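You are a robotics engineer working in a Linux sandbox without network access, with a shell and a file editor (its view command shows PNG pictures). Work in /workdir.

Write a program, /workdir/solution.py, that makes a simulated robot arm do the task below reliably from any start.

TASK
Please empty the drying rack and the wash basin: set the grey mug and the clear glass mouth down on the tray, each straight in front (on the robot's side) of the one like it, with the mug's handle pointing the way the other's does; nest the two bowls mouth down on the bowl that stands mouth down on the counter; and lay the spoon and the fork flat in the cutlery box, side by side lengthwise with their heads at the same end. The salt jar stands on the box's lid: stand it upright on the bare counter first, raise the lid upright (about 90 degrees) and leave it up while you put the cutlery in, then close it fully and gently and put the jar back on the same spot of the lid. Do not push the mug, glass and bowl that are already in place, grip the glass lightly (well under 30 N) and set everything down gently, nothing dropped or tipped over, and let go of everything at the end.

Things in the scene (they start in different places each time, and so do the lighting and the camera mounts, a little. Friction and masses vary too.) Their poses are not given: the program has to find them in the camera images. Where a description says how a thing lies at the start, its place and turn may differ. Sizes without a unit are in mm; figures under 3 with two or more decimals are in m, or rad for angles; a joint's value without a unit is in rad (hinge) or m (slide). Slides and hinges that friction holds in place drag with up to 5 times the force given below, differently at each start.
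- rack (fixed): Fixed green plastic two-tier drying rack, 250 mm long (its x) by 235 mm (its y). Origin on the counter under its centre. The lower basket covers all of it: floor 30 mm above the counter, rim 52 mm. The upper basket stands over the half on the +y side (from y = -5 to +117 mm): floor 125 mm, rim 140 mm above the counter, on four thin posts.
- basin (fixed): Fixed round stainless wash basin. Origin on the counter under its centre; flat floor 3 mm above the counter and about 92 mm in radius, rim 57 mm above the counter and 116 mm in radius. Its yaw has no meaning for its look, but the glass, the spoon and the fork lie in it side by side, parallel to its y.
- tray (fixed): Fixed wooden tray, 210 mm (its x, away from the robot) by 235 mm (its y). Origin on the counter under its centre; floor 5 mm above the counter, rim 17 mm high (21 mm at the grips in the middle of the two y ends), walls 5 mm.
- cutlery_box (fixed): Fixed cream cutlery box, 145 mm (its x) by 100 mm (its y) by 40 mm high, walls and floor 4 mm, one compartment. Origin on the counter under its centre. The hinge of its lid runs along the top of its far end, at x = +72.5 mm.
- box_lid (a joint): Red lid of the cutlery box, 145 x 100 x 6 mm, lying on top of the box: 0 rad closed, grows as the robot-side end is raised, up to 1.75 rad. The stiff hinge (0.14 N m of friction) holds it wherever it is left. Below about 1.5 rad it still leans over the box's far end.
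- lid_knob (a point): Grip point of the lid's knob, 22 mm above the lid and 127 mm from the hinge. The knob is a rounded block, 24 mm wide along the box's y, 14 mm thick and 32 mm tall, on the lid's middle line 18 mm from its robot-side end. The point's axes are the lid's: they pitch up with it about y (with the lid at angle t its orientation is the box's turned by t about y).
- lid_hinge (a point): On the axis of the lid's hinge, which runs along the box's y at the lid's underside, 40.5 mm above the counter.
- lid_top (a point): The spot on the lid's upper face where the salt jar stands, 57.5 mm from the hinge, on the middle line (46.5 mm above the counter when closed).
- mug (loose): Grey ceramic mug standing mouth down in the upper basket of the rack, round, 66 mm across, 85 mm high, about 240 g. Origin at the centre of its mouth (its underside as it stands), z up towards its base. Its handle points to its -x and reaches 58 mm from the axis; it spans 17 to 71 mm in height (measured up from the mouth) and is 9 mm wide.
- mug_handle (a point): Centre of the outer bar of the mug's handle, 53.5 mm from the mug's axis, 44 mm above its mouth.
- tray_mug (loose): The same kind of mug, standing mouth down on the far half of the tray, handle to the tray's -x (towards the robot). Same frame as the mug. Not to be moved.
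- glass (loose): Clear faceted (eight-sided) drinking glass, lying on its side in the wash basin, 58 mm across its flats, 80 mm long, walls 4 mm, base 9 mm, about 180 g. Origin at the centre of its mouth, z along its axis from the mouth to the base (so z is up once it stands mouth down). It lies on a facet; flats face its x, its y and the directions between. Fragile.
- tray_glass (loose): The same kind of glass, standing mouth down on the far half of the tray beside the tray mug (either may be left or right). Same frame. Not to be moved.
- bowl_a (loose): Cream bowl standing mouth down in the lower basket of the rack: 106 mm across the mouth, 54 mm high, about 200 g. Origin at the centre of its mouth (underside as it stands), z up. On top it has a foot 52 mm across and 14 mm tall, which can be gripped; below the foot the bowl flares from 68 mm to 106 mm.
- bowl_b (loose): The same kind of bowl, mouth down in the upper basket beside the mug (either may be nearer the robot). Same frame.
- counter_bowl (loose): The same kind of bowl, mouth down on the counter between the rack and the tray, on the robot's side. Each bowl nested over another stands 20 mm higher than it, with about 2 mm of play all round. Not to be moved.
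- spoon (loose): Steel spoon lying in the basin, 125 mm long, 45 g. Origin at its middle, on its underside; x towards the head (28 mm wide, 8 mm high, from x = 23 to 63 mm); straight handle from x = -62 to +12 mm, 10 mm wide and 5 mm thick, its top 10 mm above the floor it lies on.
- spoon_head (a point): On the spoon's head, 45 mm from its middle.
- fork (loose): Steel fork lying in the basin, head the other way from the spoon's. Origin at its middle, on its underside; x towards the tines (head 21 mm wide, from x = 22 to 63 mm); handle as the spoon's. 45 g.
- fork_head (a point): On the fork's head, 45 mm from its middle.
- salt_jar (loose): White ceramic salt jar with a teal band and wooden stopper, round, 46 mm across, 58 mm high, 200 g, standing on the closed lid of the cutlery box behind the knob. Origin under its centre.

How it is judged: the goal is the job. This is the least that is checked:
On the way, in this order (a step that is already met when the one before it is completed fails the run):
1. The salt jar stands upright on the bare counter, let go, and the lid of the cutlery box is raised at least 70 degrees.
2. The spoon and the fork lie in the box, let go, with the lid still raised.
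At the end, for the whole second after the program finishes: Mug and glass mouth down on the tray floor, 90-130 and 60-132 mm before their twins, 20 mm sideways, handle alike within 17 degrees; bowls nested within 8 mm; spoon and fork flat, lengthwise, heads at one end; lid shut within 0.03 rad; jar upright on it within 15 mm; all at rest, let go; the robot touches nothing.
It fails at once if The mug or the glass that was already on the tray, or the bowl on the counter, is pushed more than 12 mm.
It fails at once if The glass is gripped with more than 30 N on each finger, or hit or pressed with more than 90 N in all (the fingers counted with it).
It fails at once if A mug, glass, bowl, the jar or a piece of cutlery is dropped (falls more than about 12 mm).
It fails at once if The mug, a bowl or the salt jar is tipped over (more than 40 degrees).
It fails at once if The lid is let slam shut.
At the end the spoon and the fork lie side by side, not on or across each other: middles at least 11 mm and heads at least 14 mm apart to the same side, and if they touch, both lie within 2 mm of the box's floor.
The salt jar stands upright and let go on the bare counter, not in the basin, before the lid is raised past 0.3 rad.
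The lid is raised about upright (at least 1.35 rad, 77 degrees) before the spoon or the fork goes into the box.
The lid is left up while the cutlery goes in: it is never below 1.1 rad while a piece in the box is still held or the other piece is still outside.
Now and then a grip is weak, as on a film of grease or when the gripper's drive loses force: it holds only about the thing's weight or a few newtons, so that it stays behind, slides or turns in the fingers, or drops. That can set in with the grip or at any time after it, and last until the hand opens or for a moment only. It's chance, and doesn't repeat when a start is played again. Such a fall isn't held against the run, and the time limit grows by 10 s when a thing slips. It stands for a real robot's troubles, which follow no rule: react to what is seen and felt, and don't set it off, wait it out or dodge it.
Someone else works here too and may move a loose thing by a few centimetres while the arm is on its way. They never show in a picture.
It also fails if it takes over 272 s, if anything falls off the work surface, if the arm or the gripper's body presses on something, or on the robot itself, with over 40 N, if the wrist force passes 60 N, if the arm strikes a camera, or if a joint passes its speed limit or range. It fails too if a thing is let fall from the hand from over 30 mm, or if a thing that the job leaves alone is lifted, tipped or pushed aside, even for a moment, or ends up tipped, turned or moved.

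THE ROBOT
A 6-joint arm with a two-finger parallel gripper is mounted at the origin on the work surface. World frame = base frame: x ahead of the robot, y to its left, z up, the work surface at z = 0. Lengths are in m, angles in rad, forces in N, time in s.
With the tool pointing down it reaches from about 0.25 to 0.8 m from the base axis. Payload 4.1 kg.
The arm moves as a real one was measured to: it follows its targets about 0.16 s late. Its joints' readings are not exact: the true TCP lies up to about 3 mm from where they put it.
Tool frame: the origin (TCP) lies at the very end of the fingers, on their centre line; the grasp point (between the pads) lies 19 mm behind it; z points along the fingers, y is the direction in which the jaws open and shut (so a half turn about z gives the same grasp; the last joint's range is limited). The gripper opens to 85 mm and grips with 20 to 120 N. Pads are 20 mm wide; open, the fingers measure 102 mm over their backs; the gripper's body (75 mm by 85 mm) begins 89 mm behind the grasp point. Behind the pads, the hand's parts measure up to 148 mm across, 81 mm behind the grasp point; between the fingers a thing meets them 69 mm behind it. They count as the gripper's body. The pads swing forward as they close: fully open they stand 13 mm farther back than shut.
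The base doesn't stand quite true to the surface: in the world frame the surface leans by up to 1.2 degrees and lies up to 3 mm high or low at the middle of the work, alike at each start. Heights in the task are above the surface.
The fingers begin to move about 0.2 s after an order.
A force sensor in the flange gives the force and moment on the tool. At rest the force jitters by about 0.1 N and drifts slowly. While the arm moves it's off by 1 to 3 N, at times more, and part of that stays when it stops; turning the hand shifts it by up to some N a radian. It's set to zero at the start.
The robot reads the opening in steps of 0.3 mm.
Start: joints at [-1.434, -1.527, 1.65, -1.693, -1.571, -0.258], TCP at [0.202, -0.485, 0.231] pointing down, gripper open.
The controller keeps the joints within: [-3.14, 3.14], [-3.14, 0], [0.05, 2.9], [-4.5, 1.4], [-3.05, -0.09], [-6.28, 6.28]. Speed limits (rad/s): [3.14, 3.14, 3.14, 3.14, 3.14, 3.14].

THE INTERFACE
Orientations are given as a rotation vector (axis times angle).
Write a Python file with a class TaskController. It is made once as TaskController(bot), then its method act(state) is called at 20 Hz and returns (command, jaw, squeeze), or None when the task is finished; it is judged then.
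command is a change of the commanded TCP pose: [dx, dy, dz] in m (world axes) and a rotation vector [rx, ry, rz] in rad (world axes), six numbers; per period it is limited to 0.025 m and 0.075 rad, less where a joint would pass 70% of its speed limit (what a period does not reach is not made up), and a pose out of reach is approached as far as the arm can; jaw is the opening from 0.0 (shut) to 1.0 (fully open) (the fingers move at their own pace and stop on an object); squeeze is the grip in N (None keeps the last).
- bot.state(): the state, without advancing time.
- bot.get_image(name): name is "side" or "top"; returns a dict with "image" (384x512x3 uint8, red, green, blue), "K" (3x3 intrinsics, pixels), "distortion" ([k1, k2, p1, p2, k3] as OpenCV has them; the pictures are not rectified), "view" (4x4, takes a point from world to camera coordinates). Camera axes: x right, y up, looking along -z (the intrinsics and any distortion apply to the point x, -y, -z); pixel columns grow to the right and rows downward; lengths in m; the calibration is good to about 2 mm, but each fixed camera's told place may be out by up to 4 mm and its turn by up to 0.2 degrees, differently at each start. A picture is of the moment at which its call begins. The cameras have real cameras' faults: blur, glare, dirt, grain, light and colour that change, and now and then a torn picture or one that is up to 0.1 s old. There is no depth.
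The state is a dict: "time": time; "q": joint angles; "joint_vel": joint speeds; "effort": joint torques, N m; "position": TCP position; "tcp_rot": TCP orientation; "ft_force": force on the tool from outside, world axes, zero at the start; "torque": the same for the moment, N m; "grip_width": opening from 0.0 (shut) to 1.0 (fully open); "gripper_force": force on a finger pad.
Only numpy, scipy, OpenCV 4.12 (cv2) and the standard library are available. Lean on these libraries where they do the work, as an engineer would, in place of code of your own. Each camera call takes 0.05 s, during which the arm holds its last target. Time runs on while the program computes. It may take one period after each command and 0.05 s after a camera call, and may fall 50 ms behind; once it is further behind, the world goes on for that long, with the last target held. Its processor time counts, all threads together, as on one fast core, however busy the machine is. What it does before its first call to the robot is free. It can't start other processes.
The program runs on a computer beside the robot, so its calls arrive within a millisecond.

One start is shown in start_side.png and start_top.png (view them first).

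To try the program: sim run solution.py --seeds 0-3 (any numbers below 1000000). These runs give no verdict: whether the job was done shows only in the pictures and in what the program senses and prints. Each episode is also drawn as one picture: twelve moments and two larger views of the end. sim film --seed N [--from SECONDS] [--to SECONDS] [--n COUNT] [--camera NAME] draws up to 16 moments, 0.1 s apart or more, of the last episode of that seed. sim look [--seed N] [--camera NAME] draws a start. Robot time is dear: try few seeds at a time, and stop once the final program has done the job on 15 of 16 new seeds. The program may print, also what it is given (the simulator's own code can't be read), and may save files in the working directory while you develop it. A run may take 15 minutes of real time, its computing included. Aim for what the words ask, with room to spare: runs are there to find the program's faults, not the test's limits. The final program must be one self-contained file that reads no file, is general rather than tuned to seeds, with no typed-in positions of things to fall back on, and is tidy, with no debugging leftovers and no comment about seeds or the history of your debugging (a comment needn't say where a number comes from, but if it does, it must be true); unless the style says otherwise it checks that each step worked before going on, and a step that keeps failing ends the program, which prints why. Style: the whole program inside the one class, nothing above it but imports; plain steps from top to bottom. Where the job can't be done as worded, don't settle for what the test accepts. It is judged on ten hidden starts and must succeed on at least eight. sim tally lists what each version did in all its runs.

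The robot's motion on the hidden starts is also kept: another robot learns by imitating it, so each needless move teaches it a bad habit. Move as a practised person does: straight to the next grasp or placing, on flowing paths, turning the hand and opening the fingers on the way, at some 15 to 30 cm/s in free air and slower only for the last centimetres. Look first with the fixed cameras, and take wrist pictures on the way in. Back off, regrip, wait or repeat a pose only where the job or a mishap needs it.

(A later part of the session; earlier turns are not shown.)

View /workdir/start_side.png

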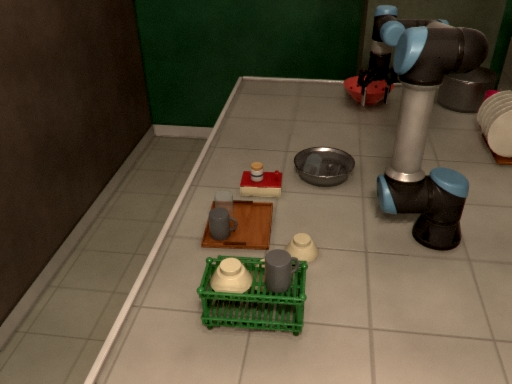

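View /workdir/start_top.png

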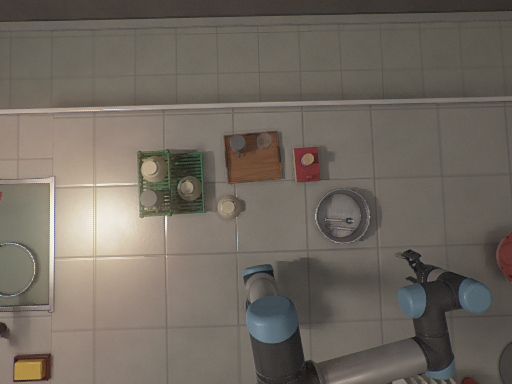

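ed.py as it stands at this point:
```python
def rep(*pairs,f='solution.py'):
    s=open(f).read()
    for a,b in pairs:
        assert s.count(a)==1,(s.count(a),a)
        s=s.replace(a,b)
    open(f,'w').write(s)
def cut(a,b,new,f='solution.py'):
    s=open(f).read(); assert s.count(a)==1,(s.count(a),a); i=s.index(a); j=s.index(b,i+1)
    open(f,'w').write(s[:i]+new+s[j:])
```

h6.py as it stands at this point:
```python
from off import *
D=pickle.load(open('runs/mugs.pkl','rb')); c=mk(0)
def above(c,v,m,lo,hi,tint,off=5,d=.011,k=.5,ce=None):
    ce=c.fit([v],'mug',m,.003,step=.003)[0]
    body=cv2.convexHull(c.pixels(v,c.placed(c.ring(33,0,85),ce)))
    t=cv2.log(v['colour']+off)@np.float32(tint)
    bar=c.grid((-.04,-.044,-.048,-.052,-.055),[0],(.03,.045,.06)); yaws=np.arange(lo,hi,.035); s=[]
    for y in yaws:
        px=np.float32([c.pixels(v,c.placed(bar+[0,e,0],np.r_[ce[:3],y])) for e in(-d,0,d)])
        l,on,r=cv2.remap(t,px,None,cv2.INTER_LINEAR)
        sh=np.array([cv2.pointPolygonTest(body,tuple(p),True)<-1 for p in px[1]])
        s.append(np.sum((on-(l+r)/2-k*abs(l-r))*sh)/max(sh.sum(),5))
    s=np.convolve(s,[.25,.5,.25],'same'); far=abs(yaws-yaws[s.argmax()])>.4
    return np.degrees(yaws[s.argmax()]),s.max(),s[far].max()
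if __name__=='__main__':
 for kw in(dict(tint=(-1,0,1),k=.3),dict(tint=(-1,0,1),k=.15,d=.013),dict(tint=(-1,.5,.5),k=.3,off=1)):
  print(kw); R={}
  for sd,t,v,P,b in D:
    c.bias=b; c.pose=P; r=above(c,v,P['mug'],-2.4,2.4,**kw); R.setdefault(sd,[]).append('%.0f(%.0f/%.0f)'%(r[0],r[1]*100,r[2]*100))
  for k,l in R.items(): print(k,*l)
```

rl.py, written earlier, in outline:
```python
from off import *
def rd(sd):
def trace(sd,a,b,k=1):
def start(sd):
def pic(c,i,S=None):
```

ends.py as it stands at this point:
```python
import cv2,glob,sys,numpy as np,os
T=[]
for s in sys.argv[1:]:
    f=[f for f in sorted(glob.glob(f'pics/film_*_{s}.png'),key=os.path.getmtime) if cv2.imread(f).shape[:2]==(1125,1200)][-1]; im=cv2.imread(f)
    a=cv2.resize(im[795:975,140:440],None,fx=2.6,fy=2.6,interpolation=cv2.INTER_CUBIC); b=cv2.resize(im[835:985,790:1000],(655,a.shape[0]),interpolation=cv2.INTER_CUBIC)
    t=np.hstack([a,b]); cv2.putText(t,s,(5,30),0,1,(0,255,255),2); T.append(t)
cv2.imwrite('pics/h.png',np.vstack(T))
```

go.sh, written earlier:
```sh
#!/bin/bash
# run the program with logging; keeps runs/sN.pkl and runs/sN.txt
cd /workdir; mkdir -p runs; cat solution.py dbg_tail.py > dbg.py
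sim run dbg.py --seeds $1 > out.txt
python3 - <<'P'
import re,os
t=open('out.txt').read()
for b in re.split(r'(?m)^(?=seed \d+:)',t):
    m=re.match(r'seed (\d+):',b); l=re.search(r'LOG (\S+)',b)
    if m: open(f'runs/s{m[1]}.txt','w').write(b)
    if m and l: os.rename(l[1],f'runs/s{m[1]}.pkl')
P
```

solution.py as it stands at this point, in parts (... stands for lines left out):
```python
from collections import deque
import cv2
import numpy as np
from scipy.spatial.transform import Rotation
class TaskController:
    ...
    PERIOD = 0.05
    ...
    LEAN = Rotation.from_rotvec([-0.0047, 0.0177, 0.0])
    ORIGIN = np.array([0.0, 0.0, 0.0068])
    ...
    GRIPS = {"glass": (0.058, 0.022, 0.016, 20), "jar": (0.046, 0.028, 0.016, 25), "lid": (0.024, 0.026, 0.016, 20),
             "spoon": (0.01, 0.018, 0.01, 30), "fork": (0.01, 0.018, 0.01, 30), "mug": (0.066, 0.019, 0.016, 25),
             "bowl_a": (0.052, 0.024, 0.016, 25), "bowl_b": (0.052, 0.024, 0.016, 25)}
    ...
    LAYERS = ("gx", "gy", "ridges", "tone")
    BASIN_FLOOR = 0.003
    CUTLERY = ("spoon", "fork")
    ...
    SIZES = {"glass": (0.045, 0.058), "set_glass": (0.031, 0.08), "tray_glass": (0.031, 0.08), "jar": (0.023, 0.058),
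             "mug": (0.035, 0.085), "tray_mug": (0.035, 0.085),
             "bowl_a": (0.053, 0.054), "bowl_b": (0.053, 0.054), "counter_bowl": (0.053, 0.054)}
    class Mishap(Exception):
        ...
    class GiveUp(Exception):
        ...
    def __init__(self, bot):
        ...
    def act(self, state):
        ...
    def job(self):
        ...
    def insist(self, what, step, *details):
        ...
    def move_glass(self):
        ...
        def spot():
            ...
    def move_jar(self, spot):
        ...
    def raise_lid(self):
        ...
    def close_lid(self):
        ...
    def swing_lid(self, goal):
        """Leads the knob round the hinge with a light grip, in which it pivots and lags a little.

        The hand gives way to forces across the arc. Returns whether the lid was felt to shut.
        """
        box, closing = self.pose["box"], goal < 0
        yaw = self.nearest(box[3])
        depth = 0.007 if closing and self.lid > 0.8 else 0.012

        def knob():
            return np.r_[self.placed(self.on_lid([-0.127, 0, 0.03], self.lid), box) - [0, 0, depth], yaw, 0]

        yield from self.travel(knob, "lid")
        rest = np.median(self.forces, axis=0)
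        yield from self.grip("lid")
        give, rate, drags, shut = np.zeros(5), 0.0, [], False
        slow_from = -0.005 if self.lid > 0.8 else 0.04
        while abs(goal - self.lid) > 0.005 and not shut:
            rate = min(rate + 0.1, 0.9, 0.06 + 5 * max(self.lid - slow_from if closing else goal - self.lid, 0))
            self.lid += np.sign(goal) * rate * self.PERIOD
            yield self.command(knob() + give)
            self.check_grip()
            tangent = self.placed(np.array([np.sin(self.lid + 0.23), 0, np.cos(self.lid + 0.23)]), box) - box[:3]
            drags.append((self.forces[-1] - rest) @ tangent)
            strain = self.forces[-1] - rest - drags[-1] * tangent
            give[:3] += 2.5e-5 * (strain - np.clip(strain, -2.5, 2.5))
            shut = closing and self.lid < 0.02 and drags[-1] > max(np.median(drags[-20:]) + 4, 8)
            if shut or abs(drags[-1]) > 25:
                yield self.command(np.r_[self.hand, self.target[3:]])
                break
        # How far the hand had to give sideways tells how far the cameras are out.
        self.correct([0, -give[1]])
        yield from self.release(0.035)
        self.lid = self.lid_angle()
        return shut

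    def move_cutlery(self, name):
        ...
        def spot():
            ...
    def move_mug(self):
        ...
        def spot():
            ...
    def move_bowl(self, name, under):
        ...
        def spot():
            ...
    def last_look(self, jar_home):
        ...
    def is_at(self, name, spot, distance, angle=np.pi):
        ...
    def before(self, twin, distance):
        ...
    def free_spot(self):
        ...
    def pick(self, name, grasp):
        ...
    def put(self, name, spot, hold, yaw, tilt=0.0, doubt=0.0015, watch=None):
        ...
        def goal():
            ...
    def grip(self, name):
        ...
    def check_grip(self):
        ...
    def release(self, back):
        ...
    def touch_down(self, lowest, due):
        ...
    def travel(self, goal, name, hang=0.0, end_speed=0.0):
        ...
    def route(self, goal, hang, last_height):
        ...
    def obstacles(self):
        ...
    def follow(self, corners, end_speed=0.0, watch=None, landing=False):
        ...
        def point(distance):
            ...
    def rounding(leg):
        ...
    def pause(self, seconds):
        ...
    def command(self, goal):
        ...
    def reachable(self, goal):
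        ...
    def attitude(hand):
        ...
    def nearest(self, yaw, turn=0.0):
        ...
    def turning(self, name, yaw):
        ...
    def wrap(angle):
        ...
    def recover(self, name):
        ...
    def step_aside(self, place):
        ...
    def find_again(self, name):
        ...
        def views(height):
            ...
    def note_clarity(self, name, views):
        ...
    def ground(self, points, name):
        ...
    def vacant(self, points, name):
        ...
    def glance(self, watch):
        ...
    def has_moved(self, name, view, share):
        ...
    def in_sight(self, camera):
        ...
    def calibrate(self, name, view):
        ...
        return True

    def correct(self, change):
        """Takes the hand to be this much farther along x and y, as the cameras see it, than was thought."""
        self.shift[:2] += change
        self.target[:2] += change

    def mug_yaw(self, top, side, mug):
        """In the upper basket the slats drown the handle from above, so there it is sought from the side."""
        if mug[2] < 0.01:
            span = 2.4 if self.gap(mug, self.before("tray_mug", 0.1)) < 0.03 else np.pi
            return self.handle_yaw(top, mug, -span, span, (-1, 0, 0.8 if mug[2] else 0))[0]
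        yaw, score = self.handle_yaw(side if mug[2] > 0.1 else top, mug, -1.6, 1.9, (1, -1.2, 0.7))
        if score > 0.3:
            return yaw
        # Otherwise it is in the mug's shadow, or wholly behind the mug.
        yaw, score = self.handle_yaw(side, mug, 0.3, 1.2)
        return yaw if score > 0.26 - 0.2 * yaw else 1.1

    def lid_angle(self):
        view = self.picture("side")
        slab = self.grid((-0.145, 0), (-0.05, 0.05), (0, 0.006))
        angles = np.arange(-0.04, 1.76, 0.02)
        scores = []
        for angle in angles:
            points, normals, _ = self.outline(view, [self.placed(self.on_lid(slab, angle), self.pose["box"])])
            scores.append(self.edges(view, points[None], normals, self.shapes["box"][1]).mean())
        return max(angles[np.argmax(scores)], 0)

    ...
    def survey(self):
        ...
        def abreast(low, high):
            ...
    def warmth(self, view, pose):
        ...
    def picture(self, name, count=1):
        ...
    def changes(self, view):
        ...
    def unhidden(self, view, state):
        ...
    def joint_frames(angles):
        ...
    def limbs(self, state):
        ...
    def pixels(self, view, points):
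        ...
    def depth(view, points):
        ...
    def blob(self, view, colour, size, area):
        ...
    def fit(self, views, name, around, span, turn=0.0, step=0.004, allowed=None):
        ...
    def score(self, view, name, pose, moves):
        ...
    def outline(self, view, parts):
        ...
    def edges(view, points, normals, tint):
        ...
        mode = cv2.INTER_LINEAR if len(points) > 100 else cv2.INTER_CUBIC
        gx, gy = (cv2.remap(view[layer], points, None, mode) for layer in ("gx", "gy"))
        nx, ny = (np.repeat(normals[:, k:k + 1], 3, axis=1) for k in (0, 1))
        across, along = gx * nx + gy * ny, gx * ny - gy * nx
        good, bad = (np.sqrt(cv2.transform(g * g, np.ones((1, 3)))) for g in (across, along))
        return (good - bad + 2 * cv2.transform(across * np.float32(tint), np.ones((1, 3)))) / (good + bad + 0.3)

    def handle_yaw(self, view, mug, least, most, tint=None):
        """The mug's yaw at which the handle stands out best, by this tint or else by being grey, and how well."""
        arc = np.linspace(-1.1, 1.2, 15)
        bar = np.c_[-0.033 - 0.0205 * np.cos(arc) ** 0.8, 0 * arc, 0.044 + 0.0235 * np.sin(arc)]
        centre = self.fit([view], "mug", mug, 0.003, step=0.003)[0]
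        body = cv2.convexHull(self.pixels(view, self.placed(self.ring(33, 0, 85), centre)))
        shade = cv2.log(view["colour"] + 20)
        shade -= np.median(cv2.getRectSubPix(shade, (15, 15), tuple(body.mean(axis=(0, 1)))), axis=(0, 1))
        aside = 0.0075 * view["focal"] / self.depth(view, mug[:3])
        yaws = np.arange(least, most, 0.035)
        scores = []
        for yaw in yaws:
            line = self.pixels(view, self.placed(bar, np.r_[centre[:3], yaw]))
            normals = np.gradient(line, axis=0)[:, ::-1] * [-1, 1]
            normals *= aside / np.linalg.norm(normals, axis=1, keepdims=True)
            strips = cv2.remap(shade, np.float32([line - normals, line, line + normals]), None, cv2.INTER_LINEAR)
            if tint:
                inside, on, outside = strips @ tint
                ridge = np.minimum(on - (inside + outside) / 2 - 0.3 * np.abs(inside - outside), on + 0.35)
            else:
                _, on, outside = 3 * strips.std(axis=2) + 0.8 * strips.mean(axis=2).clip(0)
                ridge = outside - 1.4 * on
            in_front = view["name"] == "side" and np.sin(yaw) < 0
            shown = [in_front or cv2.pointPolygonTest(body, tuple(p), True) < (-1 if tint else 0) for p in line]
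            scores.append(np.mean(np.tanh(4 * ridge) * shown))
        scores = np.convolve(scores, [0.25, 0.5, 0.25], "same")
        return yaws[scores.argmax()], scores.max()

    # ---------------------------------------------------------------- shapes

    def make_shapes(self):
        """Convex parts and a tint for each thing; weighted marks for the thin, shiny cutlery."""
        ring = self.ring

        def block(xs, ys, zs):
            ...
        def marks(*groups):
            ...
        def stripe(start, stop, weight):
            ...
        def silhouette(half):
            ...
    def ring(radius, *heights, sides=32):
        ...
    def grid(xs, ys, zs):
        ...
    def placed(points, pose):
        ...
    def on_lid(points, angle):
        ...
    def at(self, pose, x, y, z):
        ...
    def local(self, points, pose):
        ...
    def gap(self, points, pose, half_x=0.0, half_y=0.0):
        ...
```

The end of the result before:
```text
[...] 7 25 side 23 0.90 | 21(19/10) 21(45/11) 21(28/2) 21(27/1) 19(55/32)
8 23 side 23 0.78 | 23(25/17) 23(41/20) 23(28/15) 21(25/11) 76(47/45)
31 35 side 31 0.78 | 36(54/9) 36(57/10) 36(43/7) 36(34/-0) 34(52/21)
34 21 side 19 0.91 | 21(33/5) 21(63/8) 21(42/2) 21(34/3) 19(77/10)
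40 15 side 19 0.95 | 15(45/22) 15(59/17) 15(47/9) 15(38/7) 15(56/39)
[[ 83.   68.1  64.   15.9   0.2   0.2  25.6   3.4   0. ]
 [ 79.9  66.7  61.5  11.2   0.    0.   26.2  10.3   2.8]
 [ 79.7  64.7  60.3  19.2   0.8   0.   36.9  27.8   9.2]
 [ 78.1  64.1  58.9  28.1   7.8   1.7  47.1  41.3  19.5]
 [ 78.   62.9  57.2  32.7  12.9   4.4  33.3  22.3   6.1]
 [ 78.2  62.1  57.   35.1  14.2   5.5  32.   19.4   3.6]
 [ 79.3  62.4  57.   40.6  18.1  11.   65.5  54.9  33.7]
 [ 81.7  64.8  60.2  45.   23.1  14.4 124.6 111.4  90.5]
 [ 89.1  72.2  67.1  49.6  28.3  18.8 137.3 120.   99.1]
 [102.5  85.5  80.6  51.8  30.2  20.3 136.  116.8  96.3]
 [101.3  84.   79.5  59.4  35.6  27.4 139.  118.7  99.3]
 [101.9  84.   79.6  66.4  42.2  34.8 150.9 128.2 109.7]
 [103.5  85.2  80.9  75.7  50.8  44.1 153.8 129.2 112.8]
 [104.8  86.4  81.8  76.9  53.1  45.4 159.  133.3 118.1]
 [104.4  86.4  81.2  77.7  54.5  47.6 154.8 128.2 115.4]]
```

```bash
cd /workdir && export OPENBLAS_NUM_THREADS=1; python3 - <<'E'
from ed import *
cut('    def mug_yaw(self','    def lid_angle','''    def mug_yaw(self, top, side, mug):
        """In the upper basket the handle shows best from the side, unless it is behind the mug or in its shadow."""
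        if mug[2] > 0.1:
            yaw, score = self.handle_from_side(side, mug, np.arange(-1.6, 1.9, 0.035))
            return yaw if score > 0.3 else self.handle_from_above(top, np.r_[mug[:3], 0.9], 0.7, (1, -2, 1))
        # What sets grey apart from the pale counter, the wooden tray and the green rack.
        tint = (-1, 0, 0) if mug[2] == 0 else (-1, 0.5, 0.5) if mug[2] < 0.01 else (1, -2, 1)
        return self.handle_from_above(top, mug, 2.4, tint)

''')
cut('    def handle_yaw(self','    # ---------------------------------------------------------------- shapes','''    def handle_from_side(self, view, mug, yaws):
        """The one of these yaws of the mug at which the handle's loop stands out best, and how well."""
        arc = np.linspace(-1.1, 1.2, 15)
        loop = np.c_[-0.033 - 0.0205 * np.cos(arc) ** 0.8, 0 * arc, 0.044 + 0.0235 * np.sin(arc)]
        centre, body = self.mug_body(view, mug)
        tone = cv2.transform(cv2.log(view["colour"] + 20), np.array([[1, -1.2, 0.7]]))
        grey = np.median(cv2.getRectSubPix(tone, (15, 15), tuple(body.mean(axis=(0, 1)))))
        aside = 0.0075 * view["focal"] / self.depth(view, centre)
        scores = []
        for yaw in yaws:
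            line = self.pixels(view, self.placed(loop, np.r_[centre, yaw]))
            normals = np.gradient(line, axis=0)[:, ::-1] * [-1, 1]
            normals *= aside / np.linalg.norm(normals, axis=1, keepdims=True)
            lines = np.float32([line - normals, line, line + normals])
            left, on, right = cv2.remap(tone, lines, None, cv2.INTER_LINEAR)
            ridge = np.tanh(4 * np.minimum(on - (left + right) / 2 - 0.3 * np.abs(left - right), on - grey + 0.35))
            shown = [yaw < 0 or cv2.pointPolygonTest(body, tuple(p), True) < -1 for p in line]
            scores.append(np.mean(ridge * shown))
        scores = np.convolve(scores, [0.25, 0.5, 0.25], "same")
        return yaws[scores.argmax()], scores.max()

    def handle_from_above(self, view, mug, span, tint):
        """The mug's yaw at which the handle has most of this tint over its surroundings; small turns are preferred."""
        bar = self.grid(np.linspace(-0.055, -0.04, 5), (-0.014, 0, 0.014), (0.03, 0.045, 0.06)).reshape(3, -1, 3)
        centre, body = self.mug_body(view, mug)
        tone = cv2.transform(cv2.log(view["colour"] + 8), np.array([tint], float))
        turns = np.arange(-span, span, 0.035)
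        scores = []
        for turn in turns:
            lines = self.pixels(view, self.placed(bar, np.r_[centre, mug[3] + turn]))
            left, on, right = cv2.remap(tone, lines, None, cv2.INTER_LINEAR)
            ridge = on - (left + right) / 2 - 0.15 * np.abs(left - right)
            shown = [cv2.pointPolygonTest(body, tuple(p), True) < -1 for p in lines[1]]
            scores.append(ridge @ shown / max(sum(shown), 5) * (1 - 0.2 * abs(turn)))
        return mug[3] + turns[np.convolve(scores, [0.25, 0.5, 0.25], "same").argmax()]

    def mug_body(self, view, mug):
        """The mug's place as this camera sees it, and its outline in pixels."""
        seen = self.fit([view], "mug", mug, 0.003, step=0.003)[0]
        return seen[:3], cv2.convexHull(self.pixels(view, self.placed(self.ring(33, 0, 85), seen)))

''')
E
cat > h8.py <<'E'
from h6 import *
tr={12:51,16:30,18:22,22:46,44:37,47:31,49:47,50:45,23:21,26:24,37:70,5:65,9:65,13:84,20:65,27:65,28:65,53:65,101:82,109:36}
print([(sd,t,round(np.degrees(mk(sd).pose['mug'][3]))) for sd,t in tr.items()])
R={}; t0=time.process_time()
for sd,t,v,P,b in D:
    c.bias=b; c.pose=P; R.setdefault(sd,[]).append(round(np.degrees(c.mug_yaw(v,None,np.r_[P['mug'][:3],0]))))
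print((time.process_time()-t0)/len(D))
for k,l in R.items(): print(k,*l)
from rl import *
S=rd(109)[1]; F=np.array([np.linalg.norm(s['ft_force']) for s in S]); t=S[F.argmax()]['time']; trace(109,t-.8,t+.4)
E
python3 h8.py
```

```text
[(12, 51, 58), (16, 30, 32), (18, 22, 19), (22, 46, 46), (44, 37, 38), (47, 31, 38), (49, 47, 54), (50, 45, 48), (23, 21, 23), (26, 24, 21), (37, 70, 64), (5, 65, 62), (9, 65, 76), (13, 84, 82), (20, 65, 70), (27, 65, 76), (28, 65, 78), (53, 65, 58), (101, 82, 82), (109, 36, 38)]
0.01673766890909092
5 -5 -3 -5 -3 -5 -7
6 3 3 5 1 3 7 3
7 19 19 19 -3 -5 -3 -3 -3 -5 -1 -5 -3
8 -3 -3 -3 -1 -3 -5 -3 -3
9 5 3 5 5 5 1 3
10 -3 -5 -1 -7 -3 1
11 -7 -7 -9 -9 -7 -7 -7
12 3 3 3 3 3 3 3
13 21 21 21 15 19 19 19 19 19 19 21 21 13 -1 -1
15 1 1 3 1 5 5 1 1
16 3 5 3 5 3 5 5 7 3 1 5
60 -7 -9 -9 -7 -7 -7 -7 -7 -7
61 -1 1 1 1 1 3 1 1 1 1 1
62 -1 -1 1 -1 -1 1 -1 -1 -1 1
63 -1 -1 -3 -1 -1 -1 -3
109 -31 -29 -31 -29 -29 -31 -29 -31 -29 -1 -1 -1
21.26 [ 547.6 -248.    85.2] [ 546.9 -249.4   68.4 -177.1    0. ] w 49.9 g 0.0 [ 1.7 -0.   0.3] [-4.6 -1.2  4.5]
21.31 [ 547.3 -248.7   80.4] [ 546.9 -249.4   65.9 -177.1    0. ] w 49.9 g 0.0 [ 2.7  0.5 -0.3] [ 0.4 -2.1  4.2]
21.36 [ 547.1 -248.9   76.2] [ 546.9 -249.4   63.9 -177.1    0. ] w 49.9 g 0.0 [2.  0.9 0.5] [-1.8 -0.9  4.6]
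21.41 [ 547.  -249.2   72.5] [ 546.9 -249.4   62.2 -177.1    0. ] w 49.9 g 0.0 [ 1.5  1.5 -1. ] [ 2.9 -3.6  3.8]
21.46 [ 547.  -249.2   69.4] [ 546.9 -249.4   60.8 -177.1    0. ] w 49.9 g 0.0 [ 1.6  0.2 -0.4] [ 0.6 -2.7  5.8]
21.51 [ 547.  -249.3   66.8] [ 546.9 -249.4   59.6 -177.1    0. ] w 49.9 g 0.0 [ 2.3  1.  -0.4] [ 2.  -2.8  8.8]
21.56 [ 546.9 -249.4   64.7] [ 546.9 -249.4   58.7 -177.1    0. ] w 49.9 g 0.0 [ 2.2  0.7 -0.2] [ 0.8 -3.7  6.7]
21.61 [ 546.9 -249.4   62.9] [ 546.9 -249.4   58.5 -177.1    0. ] w 49.9 g 0.0 [1.6 0.6 0.1] [ 0.3 -2.6  4.7]
21.66 [ 546.9 -249.4   61.3] [ 546.9 -249.4   58.5 -177.1    0. ] w 49.9 g 0.0 [ 2.   0.5 -0.2] [-0.1 -2.8  6.3]
21.71 [ 546.9 -249.3   60.1] [ 546.9 -249.4   58.5 -177.1    0. ] w 49.9 g 0.0 [1.4 0.7 0.1] [-0.4 -1.   3.2]
21.76 [ 546.9 -249.4   59.4] [ 546.9 -249.4   58.5 -177.1    0. ] w 49.9 g 0.0 [1.3 0.9 0.1] [ 0.  -2.5  3. ]
21.81 [ 546.9 -249.4   59. ] [ 546.9 -249.4   58.5 -177.1    0. ] w 49.9 g 0.0 [ 1.5  1.2 -0.3] [ 1.9 -1.8  2.7]
21.86 [ 546.9 -249.4   58.7] [ 546.9 -249.4   58.5 -177.1    0. ] w 49.9 g 0.0 [1.5 1.3 0. ] [ 0.2 -0.9  4.4]
21.91 [ 546.9 -249.4   58.7] [ 546.9 -249.4   58.5 -177.1    0. ] w 44.1 g 0.0 [ 1.7  1.  -0.1] [ 1.7 -4.   4.2]
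21.96 [ 546.9 -249.4   58.5] [ 546.9 -249.4   58.5 -177.1    0. ] w 36.7 g 0.0 [ 1.6  0.8 -0.1] [ 2.  -3.   4.5]
22.01 [ 546.9 -249.2   58.5] [ 546.9 -249.4   58.5 -177.1    0. ] w 29.2 g 8.0 [-3.3 15.6 14.2] [483.7 151.4   7.8]
22.06 [ 546.9 -247.1   58.6] [ 546.9 -249.4   58.5 -177.1    0. ] w 22.6 g 21.6 [-11.8  36.2  29.2] [1041.   416.4    9.8]
22.11 [ 546.9 -246.7   58.8] [ 546.9 -249.4   58.5 -177.1    0. ] w 22.6 g 21.3 [-9.4 25.1 20.1] [773.2 320.1   9.3]
22.16 [ 546.9 -246.7   58.8] [ 547.1 -249.4   59.1 -177.1    0. ] w 22.6 g 21.3 [-9.2 25.  20.2] [764.2 320.9   9.4]
22.21 [ 546.9 -246.7   58.8] [ 547.1 -248.8   60.4 -177.1    0. ] w 22.6 g 21.3 [-9.1 24.8 19.9] [760.9 320.3   9.4]
22.26 [ 546.9 -246.6   58.9] [ 547.3 -248.3   62.3 -177.1    0. ] w 22.6 g 21.1 [-8.4 24.2 17.5] [744.4 297.    8.6]
22.31 [ 546.9 -246.5   59.1] [ 547.8 -247.8   64.8 -177.1    0. ] w 22.6 g 20.4 [-5.4 21.9  9.5] [675.7 208.2   9.6]
22.36 [ 546.9 -246.3   59.4] [ 548.8 -247.4   68.  -177.1    0. ] w 22.6 g 19.8 [ 0.5 17.  -4.8] [520.5  37.5  12.6]
22.41 [ 547.  -246.1   60.3] [ 550.  -247.1   71.7 -177.1    0. ] w 22.6 g 19.9 [ 3.4 13.9 -7. ] [419.4 -46.3  15.5]
```

```bash
cd /workdir && export OPENBLAS_NUM_THREADS=1; python3 - <<'E'
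from ed import *
rep(('''        yield from self.grip("lid")
        give, rate, drags, shut = np.zeros(5), 0.0, [], False
''','''        give, rate, drags, shut = np.zeros(5), 0.0, [], False
        while not closing and self.opening > 0.018:
            # The knob cannot slide sideways, so at the first grip the fingers close slowly and the hand centres itself.
            self.opening = min(self.opening - 0.0013, 0.038)
            yield self.command(knob() + give)
            push = (self.forces[-1] - rest)[1]
            give[1] += 6e-5 * (push - np.clip(push, -2, 2))
        yield from self.grip("lid")
'''))
E
awk 'length>120{print NR": "$0}' solution.py; ./go.sh 109; cat out.txt; python3 -c "
from rl import *
S=rd(109)[1]; t=[s['time'] for s in S if s['held']=='lid'][0]; trace(109,t-1.1,t+.3); print(np.degrees(S[-1]['pose']['mug'][3]-S[-1]['pose']['tray'][3]),S[-1]['shift']*1000)"
```

```text
seed 109: ran (76.37 s, 0.37 s of it while the program computed)
  peaks (forces smoothed over 0.04 s; joint_speed as a share of its limit): {'wrist_N': 20.59, 'joint_speed': 0.59}
  printed:
    LOG runs/24565642577.pkl
    Done.
seed 109 drawn, picture: /workdir/pics/film_108_109.png
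1 run
18.77 [ 546.9 -249.4   60.2] [ 546.9 -249.4   58.5 -177.1    0. ] w 49.9 g 0.0 [ 2.   0.5 -0.6] [ 0.8 -3.   7.8]
18.82 [ 546.9 -249.3   59.4] [ 546.9 -249.4   58.5 -177.1    0. ] w 49.9 g 0.0 [2.1 0.9 0.4] [-0.7 -2.3  7.1]
18.87 [ 546.9 -249.4   59. ] [ 546.9 -249.4   58.5 -177.1    0. ] w 49.9 g 0.0 [2.3 0.7 0.2] [-0.3 -1.9  7.4]
18.92 [ 546.9 -249.4   58.8] [ 546.9 -249.4   58.5 -177.1    0. ] w 49.9 g 0.0 [2.2 1.  0.1] [ 0.1 -2.9  5.8]
18.97 [ 546.9 -249.4   58.6] [ 546.9 -249.4   58.5 -177.1    0. ] w 44.1 g 0.0 [2.6 0.8 0.4] [ 0.2 -2.   7.2]
19.02 [ 546.9 -249.4   58.5] [ 546.9 -249.4   58.5 -177.1    0. ] w 37.6 g 0.0 [2.7 0.9 0.5] [ 0.1 -2.6  7.5]
19.07 [ 546.9 -249.4   58.5] [ 546.9 -249.4   58.5 -177.1    0. ] w 35.5 g 0.0 [2.5 0.9 0.5] [-0.2 -3.5  8.8]
19.12 [ 546.9 -249.4   58.5] [ 546.9 -249.4   58.5 -177.1    0. ] w 34.1 g 0.0 [2.6 0.6 0.6] [ 0.4 -1.8  7.5]
19.17 [ 546.9 -249.4   58.5] [ 546.9 -249.4   58.5 -177.1    0. ] w 33.0 g 0.0 [2.7 0.9 0.5] [-1.6 -3.6  8.1]
19.22 [ 546.9 -249.4   58.4] [ 546.9 -249.4   58.5 -177.1    0. ] w 31.5 g 0.0 [2.7 0.8 0.5] [-0.4 -2.7  8.6]
19.27 [ 546.9 -249.4   58.5] [ 546.9 -249.4   58.5 -177.1    0. ] w 30.1 g 0.0 [2.7 0.8 0.5] [ 0.2 -1.1  8. ]
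19.32 [ 546.9 -249.4   58.5] [ 546.9 -249.4   58.5 -177.1    0. ] w 29.0 g 0.0 [2.7 0.7 0.6] [-0.4 -1.8  8.6]
19.37 [ 547.  -249.1   58.5] [ 546.9 -249.3   58.5 -177.1    0. ] w 27.8 g 1.8 [1.2 4.4 3.9] [109.7  42.3   8.5]
19.42 [ 546.9 -248.7   58.5] [ 546.9 -249.    58.5 -177.1    0. ] w 26.4 g 3.6 [-0.4  8.1  7.3] [222.7  89.4   9.7]
19.47 [ 546.9 -248.3   58.6] [ 546.9 -248.5   58.5 -177.1    0. ] w 25.2 g 5.4 [-2.4 11.5  9.8] [331.4 135.    8.3]
19.52 [ 546.9 -247.8   58.6] [ 546.9 -247.8   58.5 -177.1    0. ] w 23.8 g 7.0 [-3.7 14.7 11.5] [429.1 172.2   8.8]
19.57 [ 546.9 -247.6   58.7] [ 546.9 -247.8   58.5 -177.1    0. ] w 22.9 g 17.8 [-4.1 14.3 12.3] [416.5 186.    9.6]
19.62 [ 546.9 -247.5   58.8] [ 546.9 -247.8   58.5 -177.1    0. ] w 22.6 g 19.4 [-3.6 11.8 10.7] [338.8 165.3   9.3]
19.67 [ 547.  -247.4   58.8] [ 546.9 -247.8   58.5 -177.1    0. ] w 22.6 g 19.4 [-3.1  9.9  9.8] [278.2 149.6  11. ]
19.72 [ 546.9 -247.3   58.8] [ 546.9 -247.8   58.5 -177.1    0. ] w 22.6 g 19.3 [-2.8  8.5  9.1] [244.1 138.1  10.3]
19.77 [ 546.9 -247.2   58.8] [ 546.9 -247.8   58.5 -177.1    0. ] w 22.6 g 19.3 [-2.5  7.8  8.7] [227.7 133.7  11.4]
19.82 [ 546.9 -247.2   58.8] [ 546.9 -247.8   58.5 -177.1    0. ] w 22.6 g 19.3 [-2.6  7.7  8.7] [218.3 130.3  10.8]
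19.87 [ 547.  -247.2   58.8] [ 547.1 -247.1   59.1 -177.1    0. ] w 22.6 g 19.3 [-2.4  7.3  8.4] [213.9 129.1  12.4]
19.92 [ 546.9 -247.2   58.8] [ 547.3 -247.    60.4 -177.1    0. ] w 22.6 g 19.3 [-2.4  7.4  8.3] [208.6 125.9  12.2]
19.97 [ 546.9 -247.1   58.8] [ 547.8 -246.9   62.3 -177.1    0. ] w 22.6 g 19.3 [-1.4  5.8  4.9] [156.9  94.5  12.3]
20.02 [ 546.9 -247.    59. ] [ 548.5 -246.9   64.8 -177.1    0. ] w 22.6 g 19.7 [ 0.8  2.6 -2.1] [68.9 30.9 13.2]
20.07 [ 547.  -246.9   59.5] [ 549.4 -246.9   67.9 -177.1    0. ] w 22.6 g 19.8 [ 2.3  0.8 -6. ] [  1.4 -25.4  16.1]
20.12 [ 547.3 -246.8   60.6] [ 550.7 -246.8   71.6 -177.1    0. ] w 22.6 g 19.9 [ 3.3  0.5 -6.9] [-23.  -30.1  18.8]
20.17 [ 547.7 -246.8   62.4] [ 552.3 -246.7   75.9 -177.1    0. ] w 22.6 g 19.9 [ 3.4 -1.  -8.2] [-40.7 -38.1  12.5]
-4.2971834634800645 [-0.8 -5.1  0. ]
```

```bash
cd /workdir && md5sum solution.py; sim run solution.py --seeds 200-203; python3 ends.py 200 201 202 203
```

View /workdir/pics/h.png

```text
f9c02f7d22ef23616463e0f8d2422a4f  solution.py
seed 200: ran (74.98 s, 0.23 s of it while the program computed)
  peaks (forces smoothed over 0.04 s; joint_speed as a share of its limit): {'wrist_N': 18.92, 'joint_speed': 0.5}
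  printed:
    Done.
seed 201: ran (72.35 s, 0.25 s of it while the program computed)
  peaks (forces smoothed over 0.04 s; joint_speed as a share of its limit): {'wrist_N': 14.91, 'joint_speed': 0.59}
  printed:
    Done.
seed 202: ran (78.56 s, 0.21 s of it while the program computed)
  peaks (forces smoothed over 0.04 s; joint_speed as a share of its limit): {'wrist_N': 14.97, 'joint_speed': 0.6}
  printed:
    27.4 s, trying to lay the spoon in the box: the grip is weak.
    Done.
seed 203: ran (76.67 s, 0.32 s of it while the program computed)
  peaks (forces smoothed over 0.04 s; joint_speed as a share of its limit): {'wrist_N': 17.92, 'joint_speed': 0.58}
  printed:
    12.5 s, trying to stand the jar on the counter: the grip is weak.
    Done.
seed 200 drawn, picture: /workdir/pics/film_112_200.png
seed 201 drawn, picture: /workdir/pics/film_112_201.png
seed 202 drawn, picture: /workdir/pics/film_112_202.png
seed 203 drawn, picture: /workdir/pics/film_112_203.png
4 run
```

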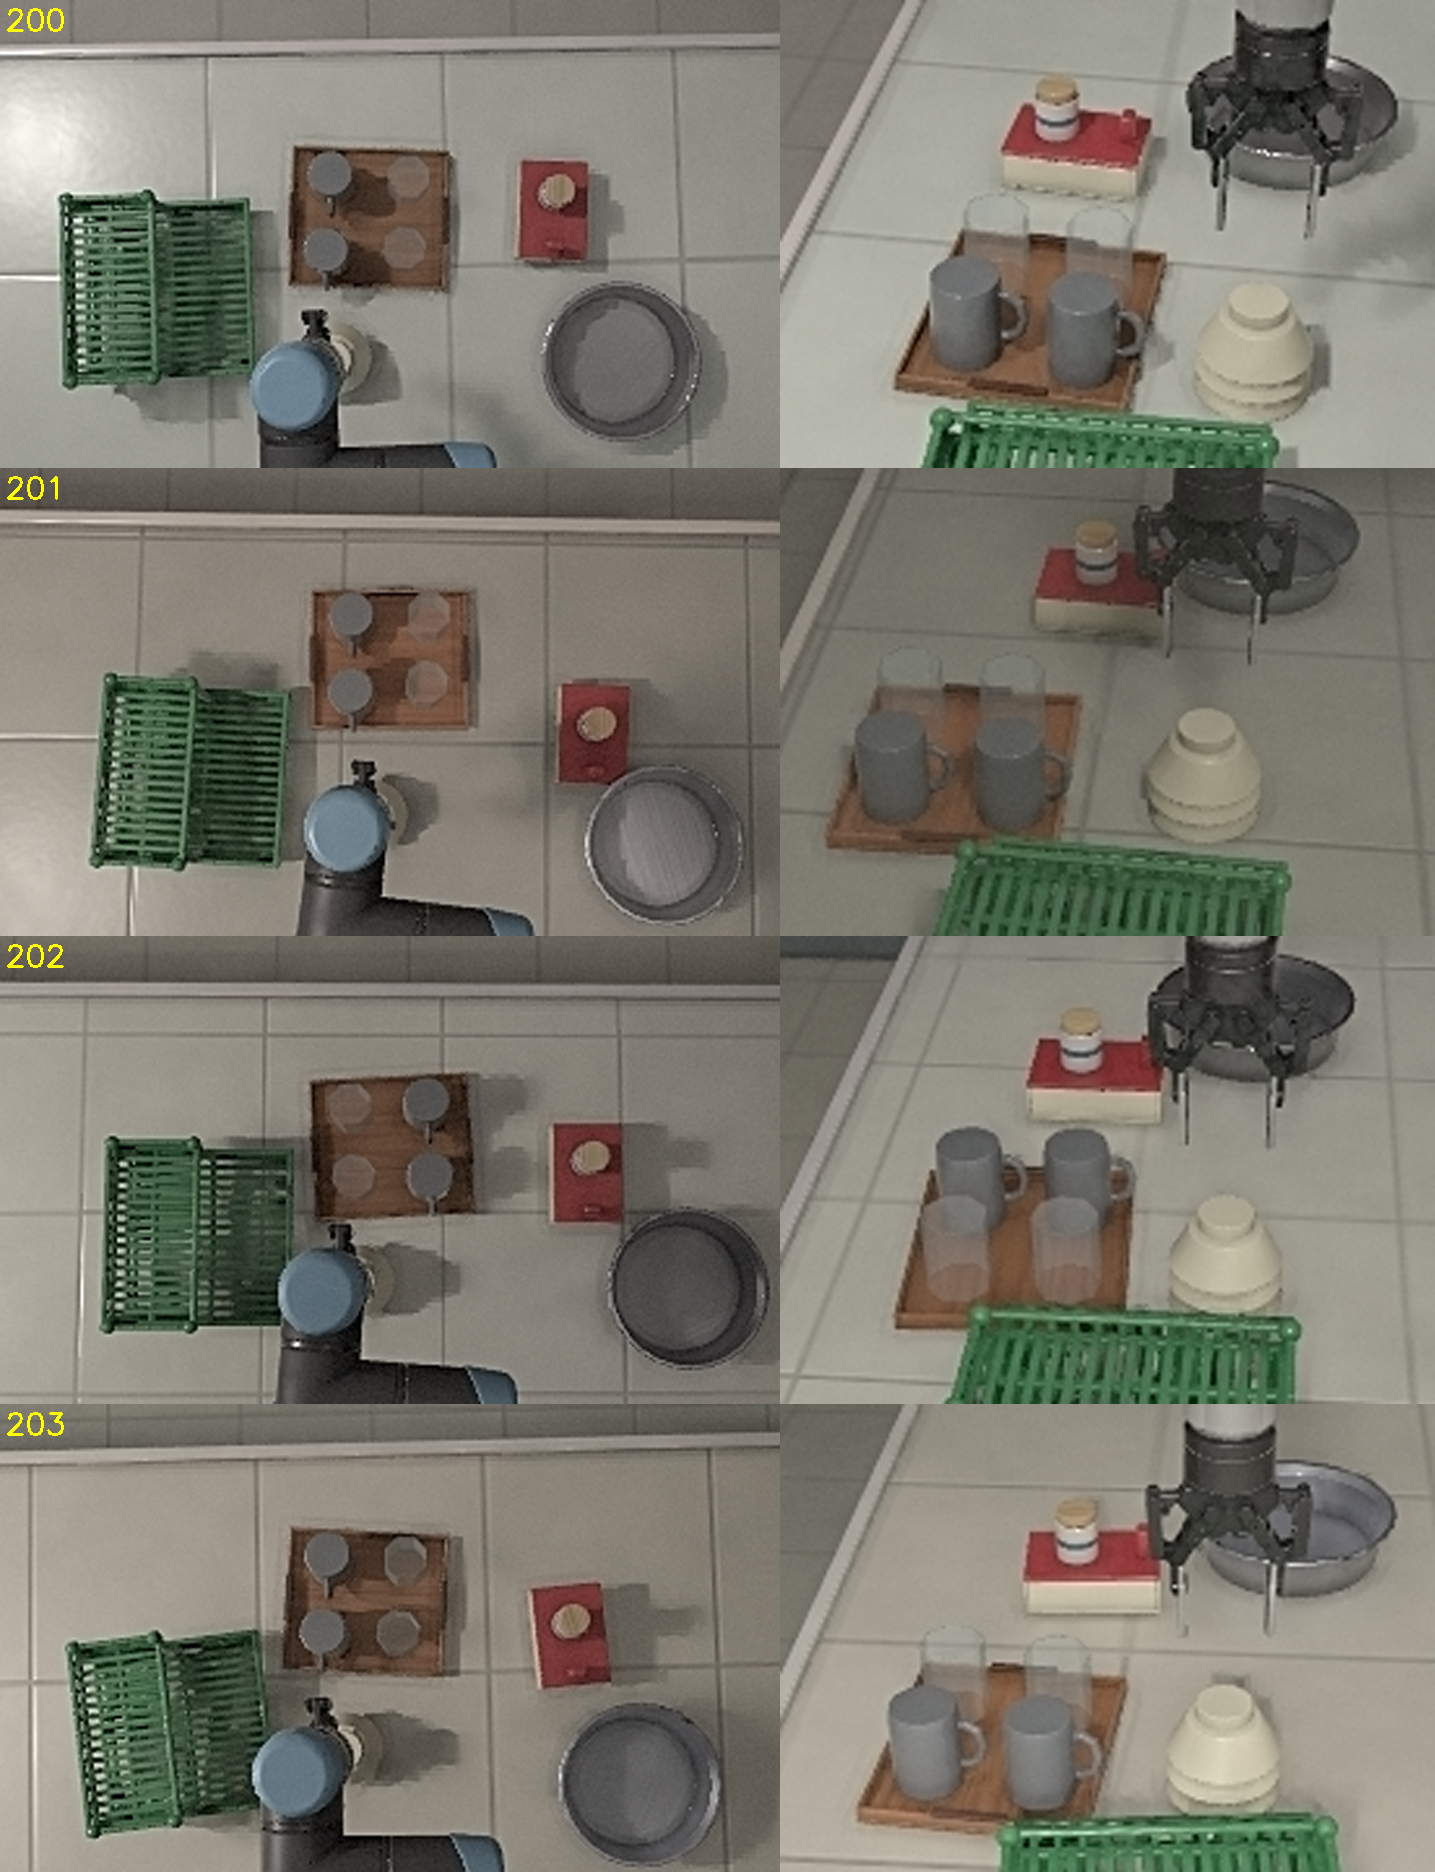

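```bash
cd /workdir && sim run solution.py --seeds 204-207; python3 ends.py 204 205 206 207
```

View /workdir/pics/h.png

```text
seed 204: stopped at 54.73 s: the force at the wrist passed 60 N (54.73 s, 0.3 s of it while the program computed)
  peaks (forces smoothed over 0.04 s; joint_speed as a share of its limit): {'wrist_N': 60.69, 'joint_speed': 0.46}
  printed:
    53.2 s: the mug has moved.
seed 205: ran (75.79 s, 0.29 s of it while the program computed)
  peaks (forces smoothed over 0.04 s; joint_speed as a share of its limit): {'wrist_N': 19.91, 'joint_speed': 0.57}
  printed:
    30.4 s, trying to lay the spoon in the box: it has shifted in the fingers.
    Done.
seed 206: ran (74.53 s, 0.28 s of it while the program computed)
  peaks (forces smoothed over 0.04 s; joint_speed as a share of its limit): {'wrist_N': 18.24, 'joint_speed': 0.52}
  printed:
    Done.
seed 207: ran (83.37 s, 0.57 s of it while the program computed)
  peaks (forces smoothed over 0.04 s; joint_speed as a share of its limit): {'wrist_N': 59.75, 'joint_speed': 0.54}
  printed:
    55.4 s, trying to set the mug on the tray: it is not in the fingers.
    61.1 s, trying to set the mug on the tray: the hand has met something.
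    79.6 s, trying to nest the upper basket's bowl: it is not in the fingers.
    Stopped: the bowl_b is nowhere to be seen in a pose in which it can be gripped.
seed 204 drawn, picture: /workdir/pics/film_116_204.png
seed 205 drawn, picture: /workdir/pics/film_116_205.png
seed 206 drawn, picture: /workdir/pics/film_116_206.png
seed 207 drawn, picture: /workdir/pics/film_116_207.png
4 run
```

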